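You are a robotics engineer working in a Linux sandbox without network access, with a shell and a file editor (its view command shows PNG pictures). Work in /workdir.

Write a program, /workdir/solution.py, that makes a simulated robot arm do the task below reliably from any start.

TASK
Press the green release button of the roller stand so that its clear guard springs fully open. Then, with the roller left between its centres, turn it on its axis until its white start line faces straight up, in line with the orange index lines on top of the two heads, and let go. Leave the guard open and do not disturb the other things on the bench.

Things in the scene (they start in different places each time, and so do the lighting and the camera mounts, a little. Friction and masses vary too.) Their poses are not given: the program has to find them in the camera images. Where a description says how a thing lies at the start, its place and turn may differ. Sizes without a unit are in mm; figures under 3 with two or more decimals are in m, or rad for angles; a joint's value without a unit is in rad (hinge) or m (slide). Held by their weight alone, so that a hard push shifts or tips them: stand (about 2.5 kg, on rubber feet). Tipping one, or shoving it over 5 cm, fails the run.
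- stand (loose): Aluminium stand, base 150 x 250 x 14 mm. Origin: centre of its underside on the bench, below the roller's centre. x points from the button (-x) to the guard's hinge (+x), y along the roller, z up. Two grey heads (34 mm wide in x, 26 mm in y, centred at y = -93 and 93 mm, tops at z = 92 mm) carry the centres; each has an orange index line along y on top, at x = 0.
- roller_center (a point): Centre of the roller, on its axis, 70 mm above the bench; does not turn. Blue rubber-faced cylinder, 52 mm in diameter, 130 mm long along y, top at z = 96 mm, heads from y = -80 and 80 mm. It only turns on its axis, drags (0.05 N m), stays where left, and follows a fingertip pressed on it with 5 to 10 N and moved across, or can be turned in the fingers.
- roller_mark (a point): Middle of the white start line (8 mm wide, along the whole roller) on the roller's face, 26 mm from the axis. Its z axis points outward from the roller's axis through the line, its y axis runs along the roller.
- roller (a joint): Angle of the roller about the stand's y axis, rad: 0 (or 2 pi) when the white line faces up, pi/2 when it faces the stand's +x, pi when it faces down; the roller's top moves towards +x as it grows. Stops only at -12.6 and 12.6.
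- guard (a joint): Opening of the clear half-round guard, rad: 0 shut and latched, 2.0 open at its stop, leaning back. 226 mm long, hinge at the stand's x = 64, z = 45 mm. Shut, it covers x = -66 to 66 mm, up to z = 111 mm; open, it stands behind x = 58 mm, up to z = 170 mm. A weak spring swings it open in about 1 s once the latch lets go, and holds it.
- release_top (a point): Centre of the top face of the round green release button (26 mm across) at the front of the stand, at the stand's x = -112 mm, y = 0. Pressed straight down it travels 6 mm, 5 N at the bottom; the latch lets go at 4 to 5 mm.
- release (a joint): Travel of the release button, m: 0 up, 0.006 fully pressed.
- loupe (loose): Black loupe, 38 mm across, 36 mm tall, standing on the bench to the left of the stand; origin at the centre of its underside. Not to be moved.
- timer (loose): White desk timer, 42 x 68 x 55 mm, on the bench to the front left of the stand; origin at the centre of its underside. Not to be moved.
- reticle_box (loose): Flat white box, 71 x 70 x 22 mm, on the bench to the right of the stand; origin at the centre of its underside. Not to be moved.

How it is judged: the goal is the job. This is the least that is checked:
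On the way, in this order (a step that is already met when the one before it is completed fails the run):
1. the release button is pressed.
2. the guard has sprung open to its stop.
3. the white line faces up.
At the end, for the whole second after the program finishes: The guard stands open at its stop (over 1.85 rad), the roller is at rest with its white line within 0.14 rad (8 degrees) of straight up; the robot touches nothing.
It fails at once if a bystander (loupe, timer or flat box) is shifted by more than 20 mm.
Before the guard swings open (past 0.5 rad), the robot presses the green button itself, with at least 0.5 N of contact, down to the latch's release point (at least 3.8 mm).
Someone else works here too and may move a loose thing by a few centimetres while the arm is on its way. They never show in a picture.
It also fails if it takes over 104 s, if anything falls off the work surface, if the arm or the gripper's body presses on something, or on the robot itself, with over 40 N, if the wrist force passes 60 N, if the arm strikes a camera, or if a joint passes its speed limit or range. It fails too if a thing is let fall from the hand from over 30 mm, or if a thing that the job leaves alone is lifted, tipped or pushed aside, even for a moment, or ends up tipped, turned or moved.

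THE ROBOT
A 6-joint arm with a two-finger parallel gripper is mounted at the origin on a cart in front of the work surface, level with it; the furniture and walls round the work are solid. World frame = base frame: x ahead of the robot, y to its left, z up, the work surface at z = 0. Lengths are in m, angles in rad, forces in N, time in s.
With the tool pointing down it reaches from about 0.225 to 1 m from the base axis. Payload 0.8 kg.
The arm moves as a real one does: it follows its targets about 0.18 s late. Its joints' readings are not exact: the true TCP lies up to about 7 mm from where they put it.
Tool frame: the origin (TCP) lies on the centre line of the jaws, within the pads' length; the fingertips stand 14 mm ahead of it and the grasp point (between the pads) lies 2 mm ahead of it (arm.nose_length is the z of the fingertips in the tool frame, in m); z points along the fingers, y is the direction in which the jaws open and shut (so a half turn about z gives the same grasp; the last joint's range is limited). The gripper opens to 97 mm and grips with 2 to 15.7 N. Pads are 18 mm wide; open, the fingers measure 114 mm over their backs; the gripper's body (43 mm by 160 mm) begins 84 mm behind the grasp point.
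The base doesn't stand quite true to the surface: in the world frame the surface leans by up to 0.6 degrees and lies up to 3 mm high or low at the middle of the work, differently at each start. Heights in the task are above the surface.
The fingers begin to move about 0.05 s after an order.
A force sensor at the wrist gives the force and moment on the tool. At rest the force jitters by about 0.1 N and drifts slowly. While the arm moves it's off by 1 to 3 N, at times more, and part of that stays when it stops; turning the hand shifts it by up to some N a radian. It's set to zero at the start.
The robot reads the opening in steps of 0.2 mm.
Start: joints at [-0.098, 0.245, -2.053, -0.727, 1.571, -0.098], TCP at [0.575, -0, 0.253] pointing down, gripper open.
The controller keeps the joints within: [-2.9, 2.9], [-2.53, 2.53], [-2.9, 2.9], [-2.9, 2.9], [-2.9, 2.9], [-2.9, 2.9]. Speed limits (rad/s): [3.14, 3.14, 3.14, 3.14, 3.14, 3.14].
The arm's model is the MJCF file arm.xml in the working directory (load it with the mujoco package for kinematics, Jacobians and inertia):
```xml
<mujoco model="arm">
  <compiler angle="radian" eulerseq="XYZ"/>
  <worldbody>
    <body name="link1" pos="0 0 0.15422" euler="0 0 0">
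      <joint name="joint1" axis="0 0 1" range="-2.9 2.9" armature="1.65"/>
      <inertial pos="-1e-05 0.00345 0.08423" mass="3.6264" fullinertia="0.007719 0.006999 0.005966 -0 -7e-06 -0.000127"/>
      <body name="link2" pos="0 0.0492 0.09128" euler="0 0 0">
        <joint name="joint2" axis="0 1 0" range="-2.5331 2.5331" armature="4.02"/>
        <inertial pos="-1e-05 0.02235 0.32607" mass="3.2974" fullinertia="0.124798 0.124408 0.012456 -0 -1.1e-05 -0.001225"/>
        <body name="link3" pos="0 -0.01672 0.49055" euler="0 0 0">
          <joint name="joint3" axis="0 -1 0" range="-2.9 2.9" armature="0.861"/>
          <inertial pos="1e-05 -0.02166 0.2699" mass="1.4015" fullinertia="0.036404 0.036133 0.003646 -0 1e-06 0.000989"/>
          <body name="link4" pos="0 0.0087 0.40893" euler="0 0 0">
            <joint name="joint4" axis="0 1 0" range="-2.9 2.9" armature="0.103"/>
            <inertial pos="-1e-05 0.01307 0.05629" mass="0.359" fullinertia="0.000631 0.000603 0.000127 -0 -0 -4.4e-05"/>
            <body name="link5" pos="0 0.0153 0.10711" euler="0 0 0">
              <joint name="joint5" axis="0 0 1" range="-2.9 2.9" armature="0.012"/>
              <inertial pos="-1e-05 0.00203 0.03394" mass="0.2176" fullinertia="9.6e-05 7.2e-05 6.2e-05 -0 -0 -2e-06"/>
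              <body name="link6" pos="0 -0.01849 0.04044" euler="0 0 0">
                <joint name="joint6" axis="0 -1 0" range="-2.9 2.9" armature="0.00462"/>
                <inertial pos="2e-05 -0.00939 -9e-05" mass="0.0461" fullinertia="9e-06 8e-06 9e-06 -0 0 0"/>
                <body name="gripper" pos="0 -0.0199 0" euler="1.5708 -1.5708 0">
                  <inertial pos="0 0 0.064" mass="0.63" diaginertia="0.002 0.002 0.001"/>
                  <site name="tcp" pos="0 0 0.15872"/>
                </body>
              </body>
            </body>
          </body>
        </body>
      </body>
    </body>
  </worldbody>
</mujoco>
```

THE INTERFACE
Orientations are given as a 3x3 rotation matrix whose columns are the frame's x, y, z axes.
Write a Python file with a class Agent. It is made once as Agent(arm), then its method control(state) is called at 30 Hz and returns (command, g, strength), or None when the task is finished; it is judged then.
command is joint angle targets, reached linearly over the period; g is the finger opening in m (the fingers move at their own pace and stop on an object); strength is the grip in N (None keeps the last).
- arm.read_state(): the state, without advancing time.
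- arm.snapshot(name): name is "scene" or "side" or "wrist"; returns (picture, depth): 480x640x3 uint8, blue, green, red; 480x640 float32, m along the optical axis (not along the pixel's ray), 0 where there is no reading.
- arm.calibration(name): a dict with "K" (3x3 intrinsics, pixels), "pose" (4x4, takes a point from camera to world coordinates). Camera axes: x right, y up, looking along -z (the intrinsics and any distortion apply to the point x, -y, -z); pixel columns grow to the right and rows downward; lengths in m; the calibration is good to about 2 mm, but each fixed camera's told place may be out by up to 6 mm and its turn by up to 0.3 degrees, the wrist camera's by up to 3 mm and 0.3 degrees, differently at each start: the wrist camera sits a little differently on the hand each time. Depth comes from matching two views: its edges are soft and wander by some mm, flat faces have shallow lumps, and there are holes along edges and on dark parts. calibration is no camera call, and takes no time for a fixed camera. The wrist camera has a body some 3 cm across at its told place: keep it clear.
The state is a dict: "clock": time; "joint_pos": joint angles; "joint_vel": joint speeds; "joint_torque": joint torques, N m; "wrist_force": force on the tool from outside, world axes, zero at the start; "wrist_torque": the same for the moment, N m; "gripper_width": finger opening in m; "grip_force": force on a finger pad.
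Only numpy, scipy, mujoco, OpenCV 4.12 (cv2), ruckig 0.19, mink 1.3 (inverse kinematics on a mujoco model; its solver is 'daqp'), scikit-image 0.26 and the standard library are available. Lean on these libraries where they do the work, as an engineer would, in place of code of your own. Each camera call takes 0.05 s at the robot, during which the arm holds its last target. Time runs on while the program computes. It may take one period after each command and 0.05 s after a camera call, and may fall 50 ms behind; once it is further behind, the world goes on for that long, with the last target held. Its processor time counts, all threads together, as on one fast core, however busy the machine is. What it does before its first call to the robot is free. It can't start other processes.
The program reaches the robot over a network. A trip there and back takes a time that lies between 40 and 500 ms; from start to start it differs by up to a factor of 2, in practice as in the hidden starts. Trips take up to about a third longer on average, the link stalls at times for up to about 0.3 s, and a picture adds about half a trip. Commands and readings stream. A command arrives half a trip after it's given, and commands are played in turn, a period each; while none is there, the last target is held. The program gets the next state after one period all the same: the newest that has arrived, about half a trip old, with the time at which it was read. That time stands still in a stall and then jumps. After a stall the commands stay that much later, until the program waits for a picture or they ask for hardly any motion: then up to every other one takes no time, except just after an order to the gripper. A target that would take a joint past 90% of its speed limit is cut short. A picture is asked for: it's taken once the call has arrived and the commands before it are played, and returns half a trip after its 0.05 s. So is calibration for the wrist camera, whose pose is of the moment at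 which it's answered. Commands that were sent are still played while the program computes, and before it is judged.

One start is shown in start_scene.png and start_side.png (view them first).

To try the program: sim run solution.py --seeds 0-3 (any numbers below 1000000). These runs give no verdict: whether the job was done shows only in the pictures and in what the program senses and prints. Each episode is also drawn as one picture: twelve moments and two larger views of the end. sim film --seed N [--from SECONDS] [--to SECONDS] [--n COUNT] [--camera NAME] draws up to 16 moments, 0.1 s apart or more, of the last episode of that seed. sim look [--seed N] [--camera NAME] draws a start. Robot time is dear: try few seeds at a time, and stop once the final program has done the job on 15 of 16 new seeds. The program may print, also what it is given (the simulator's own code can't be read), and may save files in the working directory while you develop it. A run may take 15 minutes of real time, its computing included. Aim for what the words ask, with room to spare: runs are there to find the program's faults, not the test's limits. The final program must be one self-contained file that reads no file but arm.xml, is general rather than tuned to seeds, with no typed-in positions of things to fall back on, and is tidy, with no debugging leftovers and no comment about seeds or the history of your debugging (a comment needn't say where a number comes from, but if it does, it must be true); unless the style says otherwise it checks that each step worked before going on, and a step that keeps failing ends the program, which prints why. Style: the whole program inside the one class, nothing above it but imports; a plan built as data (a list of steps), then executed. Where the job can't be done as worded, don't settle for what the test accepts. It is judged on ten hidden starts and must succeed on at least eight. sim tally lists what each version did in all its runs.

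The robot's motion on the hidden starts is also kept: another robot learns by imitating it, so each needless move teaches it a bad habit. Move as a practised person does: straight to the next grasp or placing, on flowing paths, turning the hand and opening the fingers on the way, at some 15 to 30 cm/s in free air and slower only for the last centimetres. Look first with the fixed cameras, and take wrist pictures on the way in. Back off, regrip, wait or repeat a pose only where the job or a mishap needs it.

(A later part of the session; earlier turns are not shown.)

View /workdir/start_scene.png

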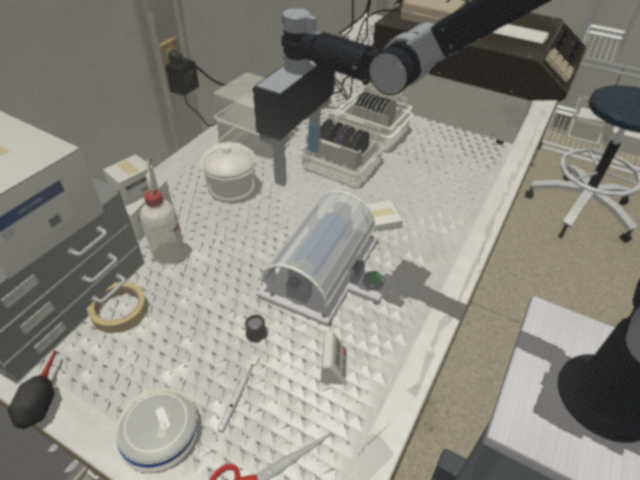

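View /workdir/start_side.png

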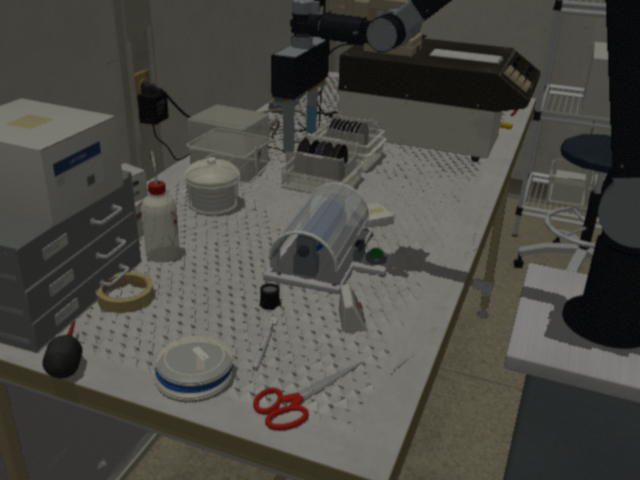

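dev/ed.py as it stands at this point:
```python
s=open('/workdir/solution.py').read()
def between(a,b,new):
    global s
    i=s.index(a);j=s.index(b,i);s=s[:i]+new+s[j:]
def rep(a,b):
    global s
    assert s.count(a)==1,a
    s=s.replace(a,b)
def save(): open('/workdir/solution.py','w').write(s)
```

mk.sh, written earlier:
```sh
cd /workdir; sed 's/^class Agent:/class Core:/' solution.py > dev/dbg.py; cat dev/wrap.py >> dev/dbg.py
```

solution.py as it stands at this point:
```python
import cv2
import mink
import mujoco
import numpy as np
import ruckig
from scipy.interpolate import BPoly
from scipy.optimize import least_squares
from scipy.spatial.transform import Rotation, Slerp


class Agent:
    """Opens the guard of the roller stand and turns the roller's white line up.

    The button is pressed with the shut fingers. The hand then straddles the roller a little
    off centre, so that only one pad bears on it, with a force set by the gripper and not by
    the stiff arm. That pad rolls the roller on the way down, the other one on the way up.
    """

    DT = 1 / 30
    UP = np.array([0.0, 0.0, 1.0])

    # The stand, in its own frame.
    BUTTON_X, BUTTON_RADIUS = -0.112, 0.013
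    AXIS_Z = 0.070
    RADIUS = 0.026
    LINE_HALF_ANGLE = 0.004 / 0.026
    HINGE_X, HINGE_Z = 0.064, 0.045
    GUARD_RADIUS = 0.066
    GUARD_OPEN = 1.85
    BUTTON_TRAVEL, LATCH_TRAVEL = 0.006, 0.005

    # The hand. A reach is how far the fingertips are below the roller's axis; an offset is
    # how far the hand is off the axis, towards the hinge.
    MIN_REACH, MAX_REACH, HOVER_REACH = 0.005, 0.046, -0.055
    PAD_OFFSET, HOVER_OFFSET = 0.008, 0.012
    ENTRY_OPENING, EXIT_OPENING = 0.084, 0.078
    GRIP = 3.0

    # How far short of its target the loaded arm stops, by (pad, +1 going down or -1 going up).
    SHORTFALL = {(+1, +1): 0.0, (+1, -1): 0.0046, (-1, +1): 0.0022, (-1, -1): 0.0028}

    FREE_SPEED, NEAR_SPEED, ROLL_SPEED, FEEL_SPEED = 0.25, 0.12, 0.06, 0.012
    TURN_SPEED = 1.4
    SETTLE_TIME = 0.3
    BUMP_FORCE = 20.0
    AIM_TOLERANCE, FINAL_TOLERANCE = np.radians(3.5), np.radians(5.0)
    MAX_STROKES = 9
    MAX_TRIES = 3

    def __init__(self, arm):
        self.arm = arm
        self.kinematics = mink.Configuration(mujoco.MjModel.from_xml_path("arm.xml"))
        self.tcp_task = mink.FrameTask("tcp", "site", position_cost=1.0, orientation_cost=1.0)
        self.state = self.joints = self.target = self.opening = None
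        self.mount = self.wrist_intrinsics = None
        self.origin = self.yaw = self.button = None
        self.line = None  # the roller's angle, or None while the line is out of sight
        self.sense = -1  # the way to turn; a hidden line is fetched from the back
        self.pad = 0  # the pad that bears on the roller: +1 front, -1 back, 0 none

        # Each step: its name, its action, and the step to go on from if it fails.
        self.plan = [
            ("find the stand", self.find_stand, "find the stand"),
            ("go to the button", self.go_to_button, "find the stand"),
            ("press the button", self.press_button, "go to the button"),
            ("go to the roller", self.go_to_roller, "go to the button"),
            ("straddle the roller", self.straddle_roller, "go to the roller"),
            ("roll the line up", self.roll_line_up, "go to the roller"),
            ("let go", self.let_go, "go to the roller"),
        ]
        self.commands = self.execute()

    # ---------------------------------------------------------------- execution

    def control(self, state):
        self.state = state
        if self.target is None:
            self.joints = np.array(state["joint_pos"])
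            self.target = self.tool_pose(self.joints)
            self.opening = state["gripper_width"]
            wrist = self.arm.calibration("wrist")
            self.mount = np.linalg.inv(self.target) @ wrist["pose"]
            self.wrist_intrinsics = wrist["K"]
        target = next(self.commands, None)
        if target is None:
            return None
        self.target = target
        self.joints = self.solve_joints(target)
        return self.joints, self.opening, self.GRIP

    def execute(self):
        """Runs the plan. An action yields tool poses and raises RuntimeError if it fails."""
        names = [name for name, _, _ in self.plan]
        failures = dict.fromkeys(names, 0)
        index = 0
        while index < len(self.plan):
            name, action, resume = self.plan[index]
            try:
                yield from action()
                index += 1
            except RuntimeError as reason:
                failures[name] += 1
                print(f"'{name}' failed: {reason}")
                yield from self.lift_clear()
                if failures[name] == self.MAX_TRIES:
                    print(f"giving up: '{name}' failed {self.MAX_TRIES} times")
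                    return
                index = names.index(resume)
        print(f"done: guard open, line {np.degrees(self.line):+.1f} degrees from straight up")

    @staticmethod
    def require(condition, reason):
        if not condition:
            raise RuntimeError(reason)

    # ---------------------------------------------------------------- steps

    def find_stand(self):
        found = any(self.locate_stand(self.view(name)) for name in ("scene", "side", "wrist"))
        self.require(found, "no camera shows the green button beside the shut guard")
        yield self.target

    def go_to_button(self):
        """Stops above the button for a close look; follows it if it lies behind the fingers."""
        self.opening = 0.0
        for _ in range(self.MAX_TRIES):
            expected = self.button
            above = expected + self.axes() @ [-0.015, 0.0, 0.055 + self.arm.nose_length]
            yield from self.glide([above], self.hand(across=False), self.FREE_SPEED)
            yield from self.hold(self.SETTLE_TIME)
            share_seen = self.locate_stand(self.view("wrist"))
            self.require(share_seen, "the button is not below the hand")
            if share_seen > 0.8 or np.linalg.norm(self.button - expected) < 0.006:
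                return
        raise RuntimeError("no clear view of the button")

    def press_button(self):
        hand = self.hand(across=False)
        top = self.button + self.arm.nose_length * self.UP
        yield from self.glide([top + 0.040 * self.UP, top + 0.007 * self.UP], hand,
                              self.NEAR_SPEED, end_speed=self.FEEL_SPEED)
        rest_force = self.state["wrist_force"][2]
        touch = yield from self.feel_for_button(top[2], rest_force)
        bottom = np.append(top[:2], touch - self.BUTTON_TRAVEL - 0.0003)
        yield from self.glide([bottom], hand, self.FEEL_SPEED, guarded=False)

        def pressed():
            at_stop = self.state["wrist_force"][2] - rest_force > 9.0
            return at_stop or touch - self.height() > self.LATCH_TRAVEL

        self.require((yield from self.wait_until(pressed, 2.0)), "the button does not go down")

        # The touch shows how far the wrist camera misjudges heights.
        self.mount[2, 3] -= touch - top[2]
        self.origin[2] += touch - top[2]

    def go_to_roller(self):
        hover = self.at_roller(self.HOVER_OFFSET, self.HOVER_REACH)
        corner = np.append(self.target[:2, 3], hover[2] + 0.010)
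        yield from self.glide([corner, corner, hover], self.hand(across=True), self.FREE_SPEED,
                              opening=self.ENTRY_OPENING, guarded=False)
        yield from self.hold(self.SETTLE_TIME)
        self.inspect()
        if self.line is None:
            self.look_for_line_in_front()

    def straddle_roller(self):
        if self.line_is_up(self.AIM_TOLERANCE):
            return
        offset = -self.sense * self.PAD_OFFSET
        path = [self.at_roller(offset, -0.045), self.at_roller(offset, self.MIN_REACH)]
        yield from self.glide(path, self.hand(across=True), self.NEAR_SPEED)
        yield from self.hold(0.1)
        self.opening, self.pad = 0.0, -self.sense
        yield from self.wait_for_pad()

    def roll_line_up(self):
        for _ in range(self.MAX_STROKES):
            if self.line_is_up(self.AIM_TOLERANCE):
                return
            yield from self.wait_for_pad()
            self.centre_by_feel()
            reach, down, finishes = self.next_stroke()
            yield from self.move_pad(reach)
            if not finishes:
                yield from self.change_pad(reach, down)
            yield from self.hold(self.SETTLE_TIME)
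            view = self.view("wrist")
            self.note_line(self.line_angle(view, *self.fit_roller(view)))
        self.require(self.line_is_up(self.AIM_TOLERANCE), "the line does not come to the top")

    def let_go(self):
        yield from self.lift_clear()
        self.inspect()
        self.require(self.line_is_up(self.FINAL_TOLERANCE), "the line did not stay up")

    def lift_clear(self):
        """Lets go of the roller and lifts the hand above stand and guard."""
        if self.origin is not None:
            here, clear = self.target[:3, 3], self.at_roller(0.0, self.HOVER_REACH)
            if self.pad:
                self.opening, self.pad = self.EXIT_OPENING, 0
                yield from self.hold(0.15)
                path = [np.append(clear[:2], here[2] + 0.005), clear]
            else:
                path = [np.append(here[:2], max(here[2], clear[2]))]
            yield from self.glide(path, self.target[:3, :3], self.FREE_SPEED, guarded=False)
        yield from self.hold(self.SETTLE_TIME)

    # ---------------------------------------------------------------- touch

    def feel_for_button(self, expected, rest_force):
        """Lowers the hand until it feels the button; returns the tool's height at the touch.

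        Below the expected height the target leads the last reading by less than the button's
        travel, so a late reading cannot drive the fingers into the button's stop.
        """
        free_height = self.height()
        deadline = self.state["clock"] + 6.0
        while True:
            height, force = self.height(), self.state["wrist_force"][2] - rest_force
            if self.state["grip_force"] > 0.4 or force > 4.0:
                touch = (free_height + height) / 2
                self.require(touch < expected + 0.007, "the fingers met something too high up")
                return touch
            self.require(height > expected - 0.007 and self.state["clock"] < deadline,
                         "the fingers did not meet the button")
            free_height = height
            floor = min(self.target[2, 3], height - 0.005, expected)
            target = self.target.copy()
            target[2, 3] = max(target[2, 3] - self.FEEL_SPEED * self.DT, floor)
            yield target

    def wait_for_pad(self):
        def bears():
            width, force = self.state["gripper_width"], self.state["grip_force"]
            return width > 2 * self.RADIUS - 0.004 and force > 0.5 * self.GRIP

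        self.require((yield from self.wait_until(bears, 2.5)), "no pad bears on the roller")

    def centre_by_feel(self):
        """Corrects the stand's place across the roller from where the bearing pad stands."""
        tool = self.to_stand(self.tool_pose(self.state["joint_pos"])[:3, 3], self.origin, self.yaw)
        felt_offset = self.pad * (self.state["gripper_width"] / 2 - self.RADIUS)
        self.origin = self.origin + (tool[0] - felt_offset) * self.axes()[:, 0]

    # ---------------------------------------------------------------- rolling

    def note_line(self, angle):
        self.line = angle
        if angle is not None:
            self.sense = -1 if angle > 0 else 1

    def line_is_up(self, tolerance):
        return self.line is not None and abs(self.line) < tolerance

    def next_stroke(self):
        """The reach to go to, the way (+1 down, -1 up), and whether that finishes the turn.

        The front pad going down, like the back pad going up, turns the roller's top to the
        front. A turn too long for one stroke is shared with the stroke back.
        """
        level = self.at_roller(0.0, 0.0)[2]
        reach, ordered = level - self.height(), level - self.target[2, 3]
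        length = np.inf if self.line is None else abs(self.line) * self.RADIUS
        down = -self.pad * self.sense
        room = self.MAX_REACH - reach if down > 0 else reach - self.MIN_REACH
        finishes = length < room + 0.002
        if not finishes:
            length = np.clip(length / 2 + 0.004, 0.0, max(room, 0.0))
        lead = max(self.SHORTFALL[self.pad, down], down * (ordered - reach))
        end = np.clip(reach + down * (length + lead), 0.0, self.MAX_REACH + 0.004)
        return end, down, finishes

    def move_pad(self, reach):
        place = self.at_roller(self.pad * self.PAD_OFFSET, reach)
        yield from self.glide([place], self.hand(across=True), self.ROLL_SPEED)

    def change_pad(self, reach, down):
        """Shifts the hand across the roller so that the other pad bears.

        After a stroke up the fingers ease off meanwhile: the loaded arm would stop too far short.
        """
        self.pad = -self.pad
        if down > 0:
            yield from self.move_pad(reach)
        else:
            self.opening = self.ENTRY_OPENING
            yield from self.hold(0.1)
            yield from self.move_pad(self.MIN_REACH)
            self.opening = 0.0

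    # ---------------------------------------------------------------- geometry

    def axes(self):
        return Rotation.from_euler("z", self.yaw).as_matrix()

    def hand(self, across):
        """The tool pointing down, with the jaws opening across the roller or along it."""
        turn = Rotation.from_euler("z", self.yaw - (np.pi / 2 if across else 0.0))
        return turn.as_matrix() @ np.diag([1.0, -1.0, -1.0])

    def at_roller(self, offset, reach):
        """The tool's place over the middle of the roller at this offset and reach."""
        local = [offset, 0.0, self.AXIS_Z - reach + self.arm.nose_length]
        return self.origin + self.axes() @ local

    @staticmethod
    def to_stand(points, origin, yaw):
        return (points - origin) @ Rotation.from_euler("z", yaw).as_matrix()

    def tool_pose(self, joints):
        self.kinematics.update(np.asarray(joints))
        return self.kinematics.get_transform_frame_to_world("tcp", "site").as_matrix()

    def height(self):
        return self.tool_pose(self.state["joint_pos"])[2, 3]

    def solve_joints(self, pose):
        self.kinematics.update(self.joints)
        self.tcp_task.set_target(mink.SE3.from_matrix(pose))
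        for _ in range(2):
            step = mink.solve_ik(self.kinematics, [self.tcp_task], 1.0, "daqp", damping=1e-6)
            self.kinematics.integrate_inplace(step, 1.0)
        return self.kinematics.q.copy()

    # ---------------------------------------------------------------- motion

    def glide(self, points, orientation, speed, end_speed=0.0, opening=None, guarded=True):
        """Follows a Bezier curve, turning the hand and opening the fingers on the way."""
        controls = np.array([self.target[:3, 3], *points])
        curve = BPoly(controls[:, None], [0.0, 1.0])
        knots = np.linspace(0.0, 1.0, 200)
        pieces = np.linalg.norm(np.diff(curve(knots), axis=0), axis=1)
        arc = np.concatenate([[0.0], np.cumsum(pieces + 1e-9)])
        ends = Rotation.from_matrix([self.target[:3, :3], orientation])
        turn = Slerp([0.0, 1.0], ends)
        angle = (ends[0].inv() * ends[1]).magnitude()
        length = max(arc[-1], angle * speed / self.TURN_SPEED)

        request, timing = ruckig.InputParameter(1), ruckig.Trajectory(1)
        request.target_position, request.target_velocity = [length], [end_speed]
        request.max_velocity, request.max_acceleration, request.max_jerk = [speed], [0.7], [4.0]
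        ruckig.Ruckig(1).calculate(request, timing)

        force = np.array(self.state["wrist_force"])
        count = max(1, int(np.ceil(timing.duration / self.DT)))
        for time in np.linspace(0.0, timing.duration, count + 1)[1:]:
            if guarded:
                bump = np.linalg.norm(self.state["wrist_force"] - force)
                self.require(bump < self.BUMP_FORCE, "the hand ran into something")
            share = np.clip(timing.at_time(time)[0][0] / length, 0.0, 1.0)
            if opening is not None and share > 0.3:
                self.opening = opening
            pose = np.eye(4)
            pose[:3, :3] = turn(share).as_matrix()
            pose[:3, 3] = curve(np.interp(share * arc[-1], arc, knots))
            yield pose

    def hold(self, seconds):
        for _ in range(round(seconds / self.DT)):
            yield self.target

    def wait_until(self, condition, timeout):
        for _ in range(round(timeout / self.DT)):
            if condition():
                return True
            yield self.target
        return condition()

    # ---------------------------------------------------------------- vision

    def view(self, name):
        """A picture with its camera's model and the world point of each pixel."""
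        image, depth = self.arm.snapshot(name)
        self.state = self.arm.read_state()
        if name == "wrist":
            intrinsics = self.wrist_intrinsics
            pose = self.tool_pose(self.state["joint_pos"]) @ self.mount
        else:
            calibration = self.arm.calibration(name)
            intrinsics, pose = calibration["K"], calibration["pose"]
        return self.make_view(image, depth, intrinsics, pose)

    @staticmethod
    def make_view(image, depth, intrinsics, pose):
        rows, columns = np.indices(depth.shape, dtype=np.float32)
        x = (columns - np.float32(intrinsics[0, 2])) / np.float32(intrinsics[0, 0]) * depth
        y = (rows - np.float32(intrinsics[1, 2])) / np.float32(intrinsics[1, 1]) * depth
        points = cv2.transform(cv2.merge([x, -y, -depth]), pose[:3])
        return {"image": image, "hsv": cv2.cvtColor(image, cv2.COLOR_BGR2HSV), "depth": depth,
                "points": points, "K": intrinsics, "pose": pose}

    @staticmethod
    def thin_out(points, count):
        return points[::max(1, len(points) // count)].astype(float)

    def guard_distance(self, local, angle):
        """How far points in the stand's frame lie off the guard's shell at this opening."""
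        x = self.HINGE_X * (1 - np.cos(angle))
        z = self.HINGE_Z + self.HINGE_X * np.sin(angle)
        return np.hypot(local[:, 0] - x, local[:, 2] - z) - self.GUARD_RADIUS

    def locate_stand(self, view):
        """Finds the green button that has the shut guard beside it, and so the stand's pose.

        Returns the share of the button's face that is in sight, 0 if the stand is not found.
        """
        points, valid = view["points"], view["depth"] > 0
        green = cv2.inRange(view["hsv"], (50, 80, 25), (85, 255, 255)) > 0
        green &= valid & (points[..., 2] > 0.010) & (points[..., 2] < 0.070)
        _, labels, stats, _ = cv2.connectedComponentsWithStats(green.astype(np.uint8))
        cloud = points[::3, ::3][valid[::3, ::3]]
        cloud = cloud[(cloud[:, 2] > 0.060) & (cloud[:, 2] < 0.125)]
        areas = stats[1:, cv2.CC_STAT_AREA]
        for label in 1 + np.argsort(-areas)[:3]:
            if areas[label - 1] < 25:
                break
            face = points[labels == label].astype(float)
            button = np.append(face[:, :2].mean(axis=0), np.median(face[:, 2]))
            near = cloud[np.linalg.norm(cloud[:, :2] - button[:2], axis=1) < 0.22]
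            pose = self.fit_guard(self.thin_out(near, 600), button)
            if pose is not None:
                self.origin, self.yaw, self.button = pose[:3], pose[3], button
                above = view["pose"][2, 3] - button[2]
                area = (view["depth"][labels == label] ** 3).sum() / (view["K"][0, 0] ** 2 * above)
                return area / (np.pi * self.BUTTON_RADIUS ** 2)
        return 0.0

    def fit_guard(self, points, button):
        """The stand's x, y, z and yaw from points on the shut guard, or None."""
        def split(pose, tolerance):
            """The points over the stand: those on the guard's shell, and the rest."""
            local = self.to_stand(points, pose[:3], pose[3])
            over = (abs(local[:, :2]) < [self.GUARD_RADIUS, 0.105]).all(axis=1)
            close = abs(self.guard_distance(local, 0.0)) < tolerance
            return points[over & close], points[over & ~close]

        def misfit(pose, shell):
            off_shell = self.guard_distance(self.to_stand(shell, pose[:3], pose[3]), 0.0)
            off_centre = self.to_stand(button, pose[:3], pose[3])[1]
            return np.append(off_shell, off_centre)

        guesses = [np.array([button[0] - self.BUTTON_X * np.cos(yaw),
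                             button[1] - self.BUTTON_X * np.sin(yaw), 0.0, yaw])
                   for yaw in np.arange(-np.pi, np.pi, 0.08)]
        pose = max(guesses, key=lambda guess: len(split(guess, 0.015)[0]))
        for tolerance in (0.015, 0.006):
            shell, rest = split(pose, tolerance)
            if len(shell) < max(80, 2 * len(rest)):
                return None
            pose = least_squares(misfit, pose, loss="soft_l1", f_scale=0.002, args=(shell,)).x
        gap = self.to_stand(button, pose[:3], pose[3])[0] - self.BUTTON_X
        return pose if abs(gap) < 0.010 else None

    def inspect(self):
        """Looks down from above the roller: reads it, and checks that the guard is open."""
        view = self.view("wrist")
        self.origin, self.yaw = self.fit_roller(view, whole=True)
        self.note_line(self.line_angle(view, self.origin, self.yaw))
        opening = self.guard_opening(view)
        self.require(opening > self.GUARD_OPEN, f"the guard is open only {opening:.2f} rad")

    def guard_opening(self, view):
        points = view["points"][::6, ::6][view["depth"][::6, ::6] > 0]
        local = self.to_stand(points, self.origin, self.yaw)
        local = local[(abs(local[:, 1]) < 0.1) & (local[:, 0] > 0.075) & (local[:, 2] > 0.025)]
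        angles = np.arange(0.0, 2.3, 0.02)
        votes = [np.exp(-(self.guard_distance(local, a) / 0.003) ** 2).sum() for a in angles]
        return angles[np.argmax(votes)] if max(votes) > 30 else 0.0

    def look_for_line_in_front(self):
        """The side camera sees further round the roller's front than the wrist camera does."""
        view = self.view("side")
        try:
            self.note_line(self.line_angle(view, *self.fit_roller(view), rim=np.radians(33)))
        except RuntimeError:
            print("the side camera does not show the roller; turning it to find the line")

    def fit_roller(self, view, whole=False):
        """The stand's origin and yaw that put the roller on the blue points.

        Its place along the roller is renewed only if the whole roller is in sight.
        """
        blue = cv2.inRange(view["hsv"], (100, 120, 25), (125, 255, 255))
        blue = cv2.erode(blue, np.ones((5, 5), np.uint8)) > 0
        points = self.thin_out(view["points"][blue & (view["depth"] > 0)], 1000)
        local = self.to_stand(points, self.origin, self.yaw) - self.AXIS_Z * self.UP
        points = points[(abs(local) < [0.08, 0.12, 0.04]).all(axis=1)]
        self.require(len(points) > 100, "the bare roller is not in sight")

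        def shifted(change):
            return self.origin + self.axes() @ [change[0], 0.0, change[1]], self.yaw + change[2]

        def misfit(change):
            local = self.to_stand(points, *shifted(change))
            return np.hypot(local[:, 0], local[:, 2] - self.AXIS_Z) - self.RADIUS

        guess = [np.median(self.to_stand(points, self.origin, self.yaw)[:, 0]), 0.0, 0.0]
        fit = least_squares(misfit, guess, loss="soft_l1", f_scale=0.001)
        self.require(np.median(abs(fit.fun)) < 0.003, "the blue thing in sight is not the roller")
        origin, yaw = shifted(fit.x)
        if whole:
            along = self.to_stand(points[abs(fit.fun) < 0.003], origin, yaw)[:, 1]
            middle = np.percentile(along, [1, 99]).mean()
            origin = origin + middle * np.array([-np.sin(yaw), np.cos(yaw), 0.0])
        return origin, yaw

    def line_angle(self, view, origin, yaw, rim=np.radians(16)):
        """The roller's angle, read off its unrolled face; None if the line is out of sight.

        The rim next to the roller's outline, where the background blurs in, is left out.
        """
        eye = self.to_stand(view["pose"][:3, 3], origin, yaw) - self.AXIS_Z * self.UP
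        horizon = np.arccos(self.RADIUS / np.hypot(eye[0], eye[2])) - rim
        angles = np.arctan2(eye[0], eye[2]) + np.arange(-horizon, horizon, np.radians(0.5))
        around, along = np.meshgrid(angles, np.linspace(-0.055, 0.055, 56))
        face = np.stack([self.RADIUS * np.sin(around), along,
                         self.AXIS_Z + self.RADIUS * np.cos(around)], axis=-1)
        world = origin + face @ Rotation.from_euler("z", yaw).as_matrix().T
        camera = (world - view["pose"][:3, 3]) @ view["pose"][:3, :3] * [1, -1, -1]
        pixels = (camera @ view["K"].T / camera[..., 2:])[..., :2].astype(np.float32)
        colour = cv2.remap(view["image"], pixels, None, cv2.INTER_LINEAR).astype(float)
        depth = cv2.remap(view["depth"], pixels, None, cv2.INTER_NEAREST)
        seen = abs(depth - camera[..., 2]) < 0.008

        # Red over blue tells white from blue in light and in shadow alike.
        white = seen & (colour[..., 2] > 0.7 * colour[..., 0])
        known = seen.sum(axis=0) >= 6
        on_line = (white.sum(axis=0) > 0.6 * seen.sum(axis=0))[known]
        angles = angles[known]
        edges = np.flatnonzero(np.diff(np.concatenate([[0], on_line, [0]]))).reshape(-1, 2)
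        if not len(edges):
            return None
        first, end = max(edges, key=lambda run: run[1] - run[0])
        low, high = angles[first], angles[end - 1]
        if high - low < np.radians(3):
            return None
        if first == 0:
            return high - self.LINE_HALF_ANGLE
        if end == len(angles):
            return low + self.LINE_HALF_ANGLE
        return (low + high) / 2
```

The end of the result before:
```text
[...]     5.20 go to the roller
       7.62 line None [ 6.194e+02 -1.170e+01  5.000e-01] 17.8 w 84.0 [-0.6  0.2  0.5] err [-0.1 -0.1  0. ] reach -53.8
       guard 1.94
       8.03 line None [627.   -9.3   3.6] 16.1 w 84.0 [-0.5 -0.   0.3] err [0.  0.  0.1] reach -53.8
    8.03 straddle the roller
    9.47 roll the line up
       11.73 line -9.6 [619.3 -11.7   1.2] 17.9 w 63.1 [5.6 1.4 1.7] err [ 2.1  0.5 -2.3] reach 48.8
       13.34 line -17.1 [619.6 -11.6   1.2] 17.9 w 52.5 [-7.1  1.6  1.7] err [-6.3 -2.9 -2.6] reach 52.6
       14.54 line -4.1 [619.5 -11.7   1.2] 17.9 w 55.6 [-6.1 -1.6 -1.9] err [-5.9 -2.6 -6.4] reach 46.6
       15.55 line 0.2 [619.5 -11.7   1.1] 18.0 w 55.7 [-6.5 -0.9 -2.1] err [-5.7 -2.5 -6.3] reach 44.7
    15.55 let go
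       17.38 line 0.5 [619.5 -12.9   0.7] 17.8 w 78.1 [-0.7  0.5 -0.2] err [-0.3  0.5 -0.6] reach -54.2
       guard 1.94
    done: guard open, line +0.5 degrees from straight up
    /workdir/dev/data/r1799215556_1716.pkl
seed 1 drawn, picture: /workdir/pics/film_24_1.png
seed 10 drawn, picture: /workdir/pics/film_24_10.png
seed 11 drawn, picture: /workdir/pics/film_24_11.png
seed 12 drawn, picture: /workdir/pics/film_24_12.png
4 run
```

```bash
cd /workdir; python - <<'E'
import sys;sys.path.insert(0,'dev')
from ed import *
rep('HOVER_OFFSET = 0.008, 0.012','HOVER_OFFSET = 0.008, 0.018')
rep('ENTRY_OPENING, EXIT_OPENING = 0.084, 0.078','ENTRY_OPENING, LOOSE_OPENING = 0.084, 0.078')
rep('self.opening, self.pad = self.EXIT_OPENING, 0','self.opening, self.pad = self.LOOSE_OPENING, 0')
rep('''    MAX_STROKES = 9
''','''    BLIND_TURN = np.radians(78)  # a line out of sight is about this far from the top, or more
    MAX_STROKES = 9
''')
between('    def roll_line_up','    def let_go','''    def roll_line_up(self):
        for _ in range(self.MAX_STROKES):
            if self.line_is_up(self.AIM_TOLERANCE):
                return
            self.require(self.pad_bears(), "the pad has left the roller")
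            self.centre_by_feel()
            if self.room() < 0.012 and not self.can_finish():
                yield from self.change_pad()
            yield from self.stroke()
            yield from self.hold(self.SETTLE_TIME)
            view = self.view("wrist")
            self.note_line(self.line_angle(view, *self.fit_roller(view)))
        self.require(self.line_is_up(self.AIM_TOLERANCE), "the line does not come to the top")

''')
rep('''        self.opening, self.pad = 0.0, -self.sense
        yield from self.wait_for_pad()
''','''        self.pad = -self.sense
        yield from self.close_on_roller()
''')
rep('''        yield from self.hold(0.1)
        self.pad = -self.sense''','''        self.pad = -self.sense''')
between('    def wait_for_pad','    def centre_by_feel','''    def pad_bears(self):
        width, force = self.state["gripper_width"], self.state["grip_force"]
        return width > 2 * self.RADIUS - 0.004 and force > 0.5 * self.GRIP

    def close_on_roller(self):
        yield from self.hold(0.1)
        self.opening = 0.0
        self.require((yield from self.wait_until(lambda: not self.pad_bears(), 1.5)),
                     "the fingers are caught on the roller")
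        self.require((yield from self.wait_until(self.pad_bears, 2.5)), "no pad meets the roller")

''')
between('    def next_stroke','    # ---------------------------------------------------------------- geometry','''    def reach(self):
        return self.at_roller(0.0, 0.0)[2] - self.height()

    def way(self):
        """+1 if the bearing pad has to go down, -1 if up.

        The front pad going down, like the back pad going up, turns the roller's top to the front.
        """
        return -self.pad * self.sense

    def room(self):
        """How far the bearing pad can still roll the way it has to."""
        return self.MAX_REACH - self.reach() if self.way() > 0 else self.reach() - self.MIN_REACH

    def can_finish(self):
        return self.line is not None and abs(self.line) * self.RADIUS < self.room() + 0.002

    def stroke(self):
        """Rolls the line towards the top, sharing a long turn with the stroke back."""
        way, reach, finishes = self.way(), self.reach(), self.can_finish()
        if finishes:
            length = abs(self.line) * self.RADIUS
        elif self.line is None:
            length = min(self.BLIND_TURN * self.RADIUS, self.room())
        else:
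            length = min(abs(self.line) * self.RADIUS / 2 + 0.004, self.room())
        lead = max(self.SHORTFALL[self.pad, way], way * (self.height() - self.target[2, 3]))
        end = np.clip(reach + way * (length + lead), 0.0, self.MAX_REACH + 0.004)
        yield from self.move_pad(end)

        # From the front pad to the back one the hand can simply slide across at the bottom.
        if not finishes and self.pad > 0 and way > 0:
            self.pad = -1
            yield from self.move_pad(end)

    def change_pad(self):
        """Eases the fingers off, shifts the hand across and closes on the other pad."""
        reach = self.MIN_REACH if self.way() < 0 else min(self.reach(), self.MAX_REACH)
        self.opening, self.pad = self.LOOSE_OPENING, -self.pad
        yield from self.hold(0.1)
        yield from self.move_pad(reach)
        yield from self.close_on_roller()

    def move_pad(self, reach):
        place = self.at_roller(self.pad * self.PAD_OFFSET, reach)
        yield from self.glide([place], self.hand(across=True), self.ROLL_SPEED)

''')
save()
E
sh dev/mk.sh; sim run dev/dbg.py --seeds 1,10,12
cp dev/dbg.py dev/dbg2.py; cat >> dev/dbg2.py <<'E'
    def look_for_line_in_front(s):
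        s.sense=1
E
sim run dev/dbg2.py --seeds 1
```

```text
seed 1: ran (21.64 s)
  peaks (forces smoothed over 0.04 s; joint_speed as a share of its limit): {'wrist_N': 9.08, 'joint_speed': 0.44}
  printed:
    0.00 find the stand
       stand 1.0650098604463742 [571.2 -16.2  -5.5] -8.5
    0.69 go to the button
       stand 0.9392706224873381 [560.6 -17.4  -3.3] -9.1
    2.85 press the button
       touch 0.5
    5.22 go to the roller
       7.70 line None [564.9 -21.   -1.7] -8.9 w 84.0 [-1.4  0.4  0.1] err [-0.   0.1  0.1] reach -54.1
       guard 1.96
       8.18 line None [565.2 -21.1  -1.6] -8.4 w 84.0 [-1.3  0.5  0.3] err [ 0.  -0.   0.2] reach -54.1
    8.18 straddle the roller
    9.61 roll the line up
       11.79 line None [564.7 -21.   -1.2] -8.7 w 61.8 [5.5 1.9 1.6] err [ 2.7 -0.5 -1.9] reach 42.3
       13.49 line 44.8 [564.7 -21.   -1.4] -8.9 w 65.8 [ 5.2  2.1 -1.8] err [ 1.2 -0.2 -3. ] reach 7.1
       16.12 line -3.5 [564.9 -21.   -1.4] -8.7 w 64.9 [-7.6  1.2  1.3] err [-0.8  0.1 -0.5] reach 25.8
       17.32 line -4.9 [564.8 -21.   -1.4] -8.5 w 61.0 [-7.2  1.7 -2. ] err [-3.6  0.5 -7. ] reach 26.6
       18.40 line -0.3 [564.8 -21.   -1.4] -8.5 w 60.9 [-7.2  1.6 -2.6] err [-3.6  0.5 -7.1] reach 24.5
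    18.40 let go
       20.20 line -0.0 [564.9 -21.2  -1.4] -8.7 w 78.1 [-1.2  0.5 -0. ] err [-0.3 -0.2 -0.5] reach -54.2
       guard 1.96
    done: guard open, line -0.0 degrees from straight up
    /workdir/dev/data/r1799215655_1796.pkl
seed 10: ran (17.61 s)
  peaks (forces smoothed over 0.04 s; joint_speed as a share of its limit): {'wrist_N': 6.61, 'joint_speed': 0.45}
  printed:
    0.00 find the stand
       stand 0.7972897505135726 [ 5.345e+02 -8.480e+01  5.000e-01] -14.1
    0.84 go to the button
       stand 0.9826292122957424 [527.7 -86.4  -4. ] -14.0
    3.24 press the button
       touch 3.6
    5.78 go to the roller
       8.39 line None [ 5.32e+02 -8.96e+01  2.00e-01] -14.0 w 84.0 [0.3 0.4 0.3] err [-0.1 -0.3  0.2] reach -54.5
       guard 1.96
       9.02 line None [532.1 -89.7  -2.9] -10.2 w 84.0 [0.3 0.2 0.5] err [0.  0.1 0. ] reach -54.4
    9.02 straddle the roller
    10.56 roll the line up
       12.86 line 9.7 [532.  -89.6   1.3] -14.0 w 61.9 [6.7 0.6 2.2] err [ 2.7 -0.3 -2.3] reach 42.7
       14.14 line -1.3 [532.2 -89.7   1.3] -14.1 w 63.6 [ 6.7  0.1 -1.6] err [ 2.2 -0.2 -2.4] reach 37.8
    14.14 let go
       16.12 line -1.3 [532.1 -91.8   1. ] -13.9 w 78.1 [ 0.3 -0.1 -0.1] err [-0.4 -0.3 -0.6] reach -53.6
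       guard 1.96
    done: guard open, line -1.3 degrees from straight up
    /workdir/dev/data/r1799215648_1800.pkl
seed 12: ran (15.94 s)
  peaks (forces smoothed over 0.04 s; joint_speed as a share of its limit): {'wrist_N': 7.06, 'joint_speed': 0.49}
  printed:
    0.00 find the stand
       stand 1.014155364109762 [621.8  -5.5   1.2] 18.3
    0.62 go to the button
       stand 0.990820897702422 [ 6.177e+02 -7.900e+00 -4.000e-01] 17.6
    2.58 press the button
       touch -0.4
    5.20 go to the roller
       7.62 line None [ 6.194e+02 -1.160e+01  5.000e-01] 17.8 w 84.0 [-0.6  0.2  0.5] err [-0.1 -0.1  0. ] reach -53.8
       guard 1.94
       8.03 line None [627.   -9.1   3.6] 16.0 w 84.0 [-0.5 -0.   0.2] err [0.  0.  0.1] reach -53.9
    8.03 straddle the roller
    9.47 roll the line up
       11.63 line 4.2 [619.3 -11.6   1.1] 17.8 w 63.1 [5.6 1.1 1.1] err [ 2.1  0.5 -2.4] reach 42.8
       12.63 line 0.2 [619.5 -11.6   1.2] 17.8 w 64.3 [ 5.6  0.9 -1.9] err [ 1.8  0.4 -2.9] reach 41.0
    12.63 let go
       14.51 line 0.0 [619.7 -11.1   0.8] 18.0 w 78.1 [-0.5  0.4  0.2] err [-0.4 -0.2 -0.7] reach -54.0
       guard 1.94
    done: guard open, line +0.0 degrees from straight up
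    /workdir/dev/data/r1799215645_1799.pkl
seed 1 drawn, picture: /workdir/pics/film_27_1.png
seed 10 drawn, picture: /workdir/pics/film_27_10.png
seed 12 drawn, picture: /workdir/pics/film_27_12.png
3 run
seed 1: ran (29.89 s)
  peaks (forces smoothed over 0.04 s; joint_speed as a share of its limit): {'wrist_N': 9.08, 'joint_speed': 0.44}
  printed:
    0.00 find the stand
       stand 1.0650098604463742 [571.2 -16.2  -5.5] -8.5
    0.69 go to the button
       stand 0.9392706224873381 [560.6 -17.4  -3.3] -9.1
    2.85 press the button
       touch 0.5
    5.22 go to the roller
       7.70 line None [564.9 -21.   -1.7] -8.9 w 84.0 [-1.4  0.4  0.1] err [-0.   0.1  0.1] reach -54.1
       guard 1.96
    7.70 straddle the roller
    9.31 roll the line up
       10.93 line None [564.9 -21.   -1.3] -8.7 w 59.5 [ 5. -1.  2.] err [ 4.3 -0.8  2.9] reach 38.7
       13.93 line -8.6 [564.7 -21.   -1.5] -8.6 w 56.0 [-6.7  3.  -2.2] err [-5.6  1.1 -8.5] reach 8.9
       14.90 line -8.0 [564.9 -21.   -1.5] -8.7 w 55.7 [-6.8  3.1 -2.2] err [-6.   1.2 -8.7] reach 8.7
       15.73 line -7.7 [564.8 -21.   -1.5] -8.6 w 55.6 [-6.7  3.1 -2.2] err [-6.   1.2 -8.7] reach 8.7
       16.64 line -7.9 [564.8 -21.   -1.5] -8.7 w 55.6 [-6.7  3.  -2.2] err [-6.1  1.2 -8.7] reach 8.7
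       17.45 line -7.7 [564.7 -21.   -1.5] -8.6 w 55.6 [-6.9  3.1 -2.1] err [-6.1  1.2 -8.7] reach 8.7
       18.43 line -8.0 [564.8 -21.   -1.5] -8.6 w 55.6 [-6.9  3.  -2.1] err [-6.1  1.2 -8.7] reach 8.7
       19.25 line -8.0 [564.8 -21.   -1.5] -8.6 w 55.6 [-6.8  2.9 -2. ] err [-6.1  1.2 -8.7] reach 8.7
       20.14 line -8.0 [564.8 -21.   -1.6] -8.7 w 55.6 [-6.9  2.9 -2.1] err [-6.1  1.2 -8.7] reach 8.7
    'roll the line up' failed: the line does not come to the top
    21.36 go to the roller
       22.78 line -7.8 [564.7 -21.3  -2.1] -8.6 w 84.0 [-1.2  0.7  0.4] err [-0.   0.1  0.2] reach -55.6
       guard 1.96
    22.78 straddle the roller
    24.39 roll the line up
       25.56 line -3.7 [564.6 -21.3  -1.5] -8.7 w 58.7 [ 4.9 -0.2  2.3] err [ 4.5 -0.7  3.2] reach 6.7
       26.64 line -0.1 [564.8 -21.3  -1.5] -8.8 w 59.0 [ 4.9 -0.3  2. ] err [ 4.5 -0.7  3.2] reach 8.4
    26.64 let go
       28.45 line 0.4 [565.  -21.2  -0.8] -8.7 w 78.1 [-0.9  0.1 -0.2] err [-0.5  0.1 -0.9] reach -52.7
       guard 1.96
    done: guard open, line +0.4 degrees from straight up
    /workdir/dev/data/r1799215713_1850.pkl
seed 1 drawn, picture: /workdir/pics/film_28_1.png
1 run
```

```bash
cd /workdir; python - <<'E'
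import sys;sys.path.insert(0,'dev')
from ed import *
rep('{(+1, +1): 0.0, (+1, -1): 0.0046, (-1, +1): 0.0022,','{(+1, +1): -0.0008, (+1, -1): 0.0072, (-1, +1): 0.0025,')
rep('''        lead = max(self.SHORTFALL[self.pad, way], way * (self.height() - self.target[2, 3]))
        end = np.clip(reach + way * (length + lead), 0.0, self.MAX_REACH + 0.004)
''','''        if self.last_stroke == (self.pad, way):
            lead = way * (self.height() - self.target[2, 3])
        else:
            lead = self.SHORTFALL[self.pad, way]
        self.last_stroke = (self.pad, way)
        end = np.clip(reach + way * (length + lead), -0.008, self.MAX_REACH + 0.006)
''')
rep('''        self.pad = 0  # the pad that bears on the roller: +1 front, -1 back, 0 none
''','''        self.pad = 0  # the pad that bears on the roller: +1 front, -1 back, 0 none
        self.last_stroke = None  # (pad, way) of the last stroke since the fingers closed
''')
rep('''        self.opening = 0.0
        self.require((yield''','''        self.opening, self.last_stroke = 0.0, None
        self.require((yield''')
rep('''        if not finishes and self.pad > 0 and way > 0:
''','''        if not finishes and self.pad > 0 and way > 0:
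''')
save()
E
sh dev/mk.sh; cp dev/dbg.py dev/dbg2.py; cat >> dev/dbg2.py <<'E'
    def look_for_line_in_front(s):
        s.sense=1
E
sim run dev/dbg2.py --seeds 0,1
```

```text
seed 0: ran (14.91 s)
  peaks (forces smoothed over 0.04 s; joint_speed as a share of its limit): {'wrist_N': 7.04, 'joint_speed': 0.43}
  printed:
    0.00 find the stand
       stand 0.9113916255177236 [542.1 -36.7   1.7] -19.4
    0.57 go to the button
       stand 0.9822230484117231 [539.8 -39.   -0.6] -19.2
    2.68 press the button
       touch 1.3
    5.02 go to the roller
       7.42 line None [541.3 -40.9   1.5] -19.5 w 84.0 [ 0.6 -1.6 -0.3] err [-0.   0.1  0.1] reach -54.3
       guard 1.96
    7.42 straddle the roller
    8.95 roll the line up
       10.54 line -15.1 [541.1 -40.8   2.3] -19.4 w 59.3 [ 6.1 -5.   2. ] err [ 4.1 -1.7  2.8] reach 39.2
       11.65 line 1.2 [541.1 -40.8   2.4] -19.4 w 60.1 [ 5.8 -4.1  1.8] err [ 3.8 -1.6  2.6] reach 46.2
    11.65 let go
       13.50 line 1.0 [541.8 -40.5   2.4] -19.4 w 78.1 [ 0.1 -1.6 -0.2] err [-0.3  1.5 -0.7] reach -53.5
       guard 1.96
    done: guard open, line +1.0 degrees from straight up
    /workdir/dev/data/r1799215760_1890.pkl
seed 1: ran (17.18 s)
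  peaks (forces smoothed over 0.04 s; joint_speed as a share of its limit): {'wrist_N': 9.08, 'joint_speed': 0.44}
  printed:
    0.00 find the stand
       stand 1.0650098604463742 [571.2 -16.2  -5.5] -8.5
    0.69 go to the button
       stand 0.9392706224873381 [560.6 -17.4  -3.3] -9.1
    2.85 press the button
       touch 0.5
    5.22 go to the roller
       7.70 line None [564.9 -21.   -1.7] -8.9 w 84.0 [-1.4  0.4  0.1] err [-0.   0.1  0.1] reach -54.1
       guard 1.96
    7.70 straddle the roller
    9.31 roll the line up
       10.93 line None [564.9 -21.   -1.3] -8.7 w 59.5 [ 5. -1.  2.] err [ 4.3 -0.8  2.9] reach 39.0
       13.98 line -1.5 [564.7 -21.   -1.6] -8.7 w 55.3 [-6.7  3.1 -2.1] err [-5.9  1.2 -8.7] reach 6.5
    13.98 let go
       15.73 line -1.6 [565.7 -21.1  -1.1] -8.7 w 78.1 [-1.3  0.6 -0.5] err [-0.4 -0.2 -0.5] reach -53.8
       guard 1.96
    done: guard open, line -1.6 degrees from straight up
    /workdir/dev/data/r1799215761_1891.pkl
seed 0 drawn, picture: /workdir/pics/film_30_0.png
seed 1 drawn, picture: /workdir/pics/film_30_1.png
2 run
```

```bash
cd /workdir; python - <<'E'
import sys;sys.path.insert(0,'dev')
from ed import *
between('        def pressed():','        # The touch shows','''        def pressed(travel=self.LATCH_TRAVEL):
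            at_stop = self.state["wrist_force"][2] - rest_force > 9.0
            return at_stop or touch - self.height() > travel

        # Whether the latch has let go shows from above the roller, in the next step.
        yield from self.wait_until(pressed, 1.5)
        self.require(pressed(self.BUTTON_TRAVEL / 2), "the button does not go down")

''')
rep('max(here[2], clear[2]))]','max(here[2], clear[2] + 0.020))]')
save()
E
sh dev/mk.sh; cp dev/dbg.py dev/dbg2.py; cat >> dev/dbg2.py <<'E'
    def press_button(s):
        if not hasattr(s,'once'): s.once=1; s.BUTTON_TRAVEL=.0025; s.LATCH_TRAVEL=.0015
        else: s.BUTTON_TRAVEL=.006; s.LATCH_TRAVEL=.005
        yield from super().press_button()
E
sim run dev/dbg2.py --seeds 6
```

```text
seed 6: ran (13.23 s)
  peaks (forces smoothed over 0.04 s; joint_speed as a share of its limit): {'wrist_N': 6.54, 'joint_speed': 0.45}
  printed:
    0.00 find the stand
       stand 0.862248107382711 [613.  -45.5   5.3] -5.2
    0.57 go to the button
       stand 0.9919900770419381 [ 6.034e+02 -5.360e+01 -3.000e-01] -5.1
    2.54 press the button
       touch -0.1
    4.72 go to the roller
       7.11 line 68.6 [ 6.038e+02 -5.400e+01 -6.000e-01] -5.0 w 84.0 [-0.4 -0.8  0.4] err [-0.3 -0.8  0.5] reach -55.8
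       guard 1.98
    7.11 straddle the roller
    8.57 roll the line up
       10.05 line -0.5 [604. -54.   1.] -5.1 w 62.5 [-5.8  0.7  2. ] err [-2.2  1.5 -1.1] reach 36.3
    10.05 let go
       11.82 line -0.6 [604.  -55.4   0.9] -5.0 w 78.1 [ 0.4 -1.2  0.2] err [-0.6  0.2 -1.1] reach -52.4
       guard 1.96
    done: guard open, line -0.6 degrees from straight up
    /workdir/dev/data/r1799215814_1945.pkl
seed 6 drawn, picture: /workdir/pics/film_31_6.png
1 run
```

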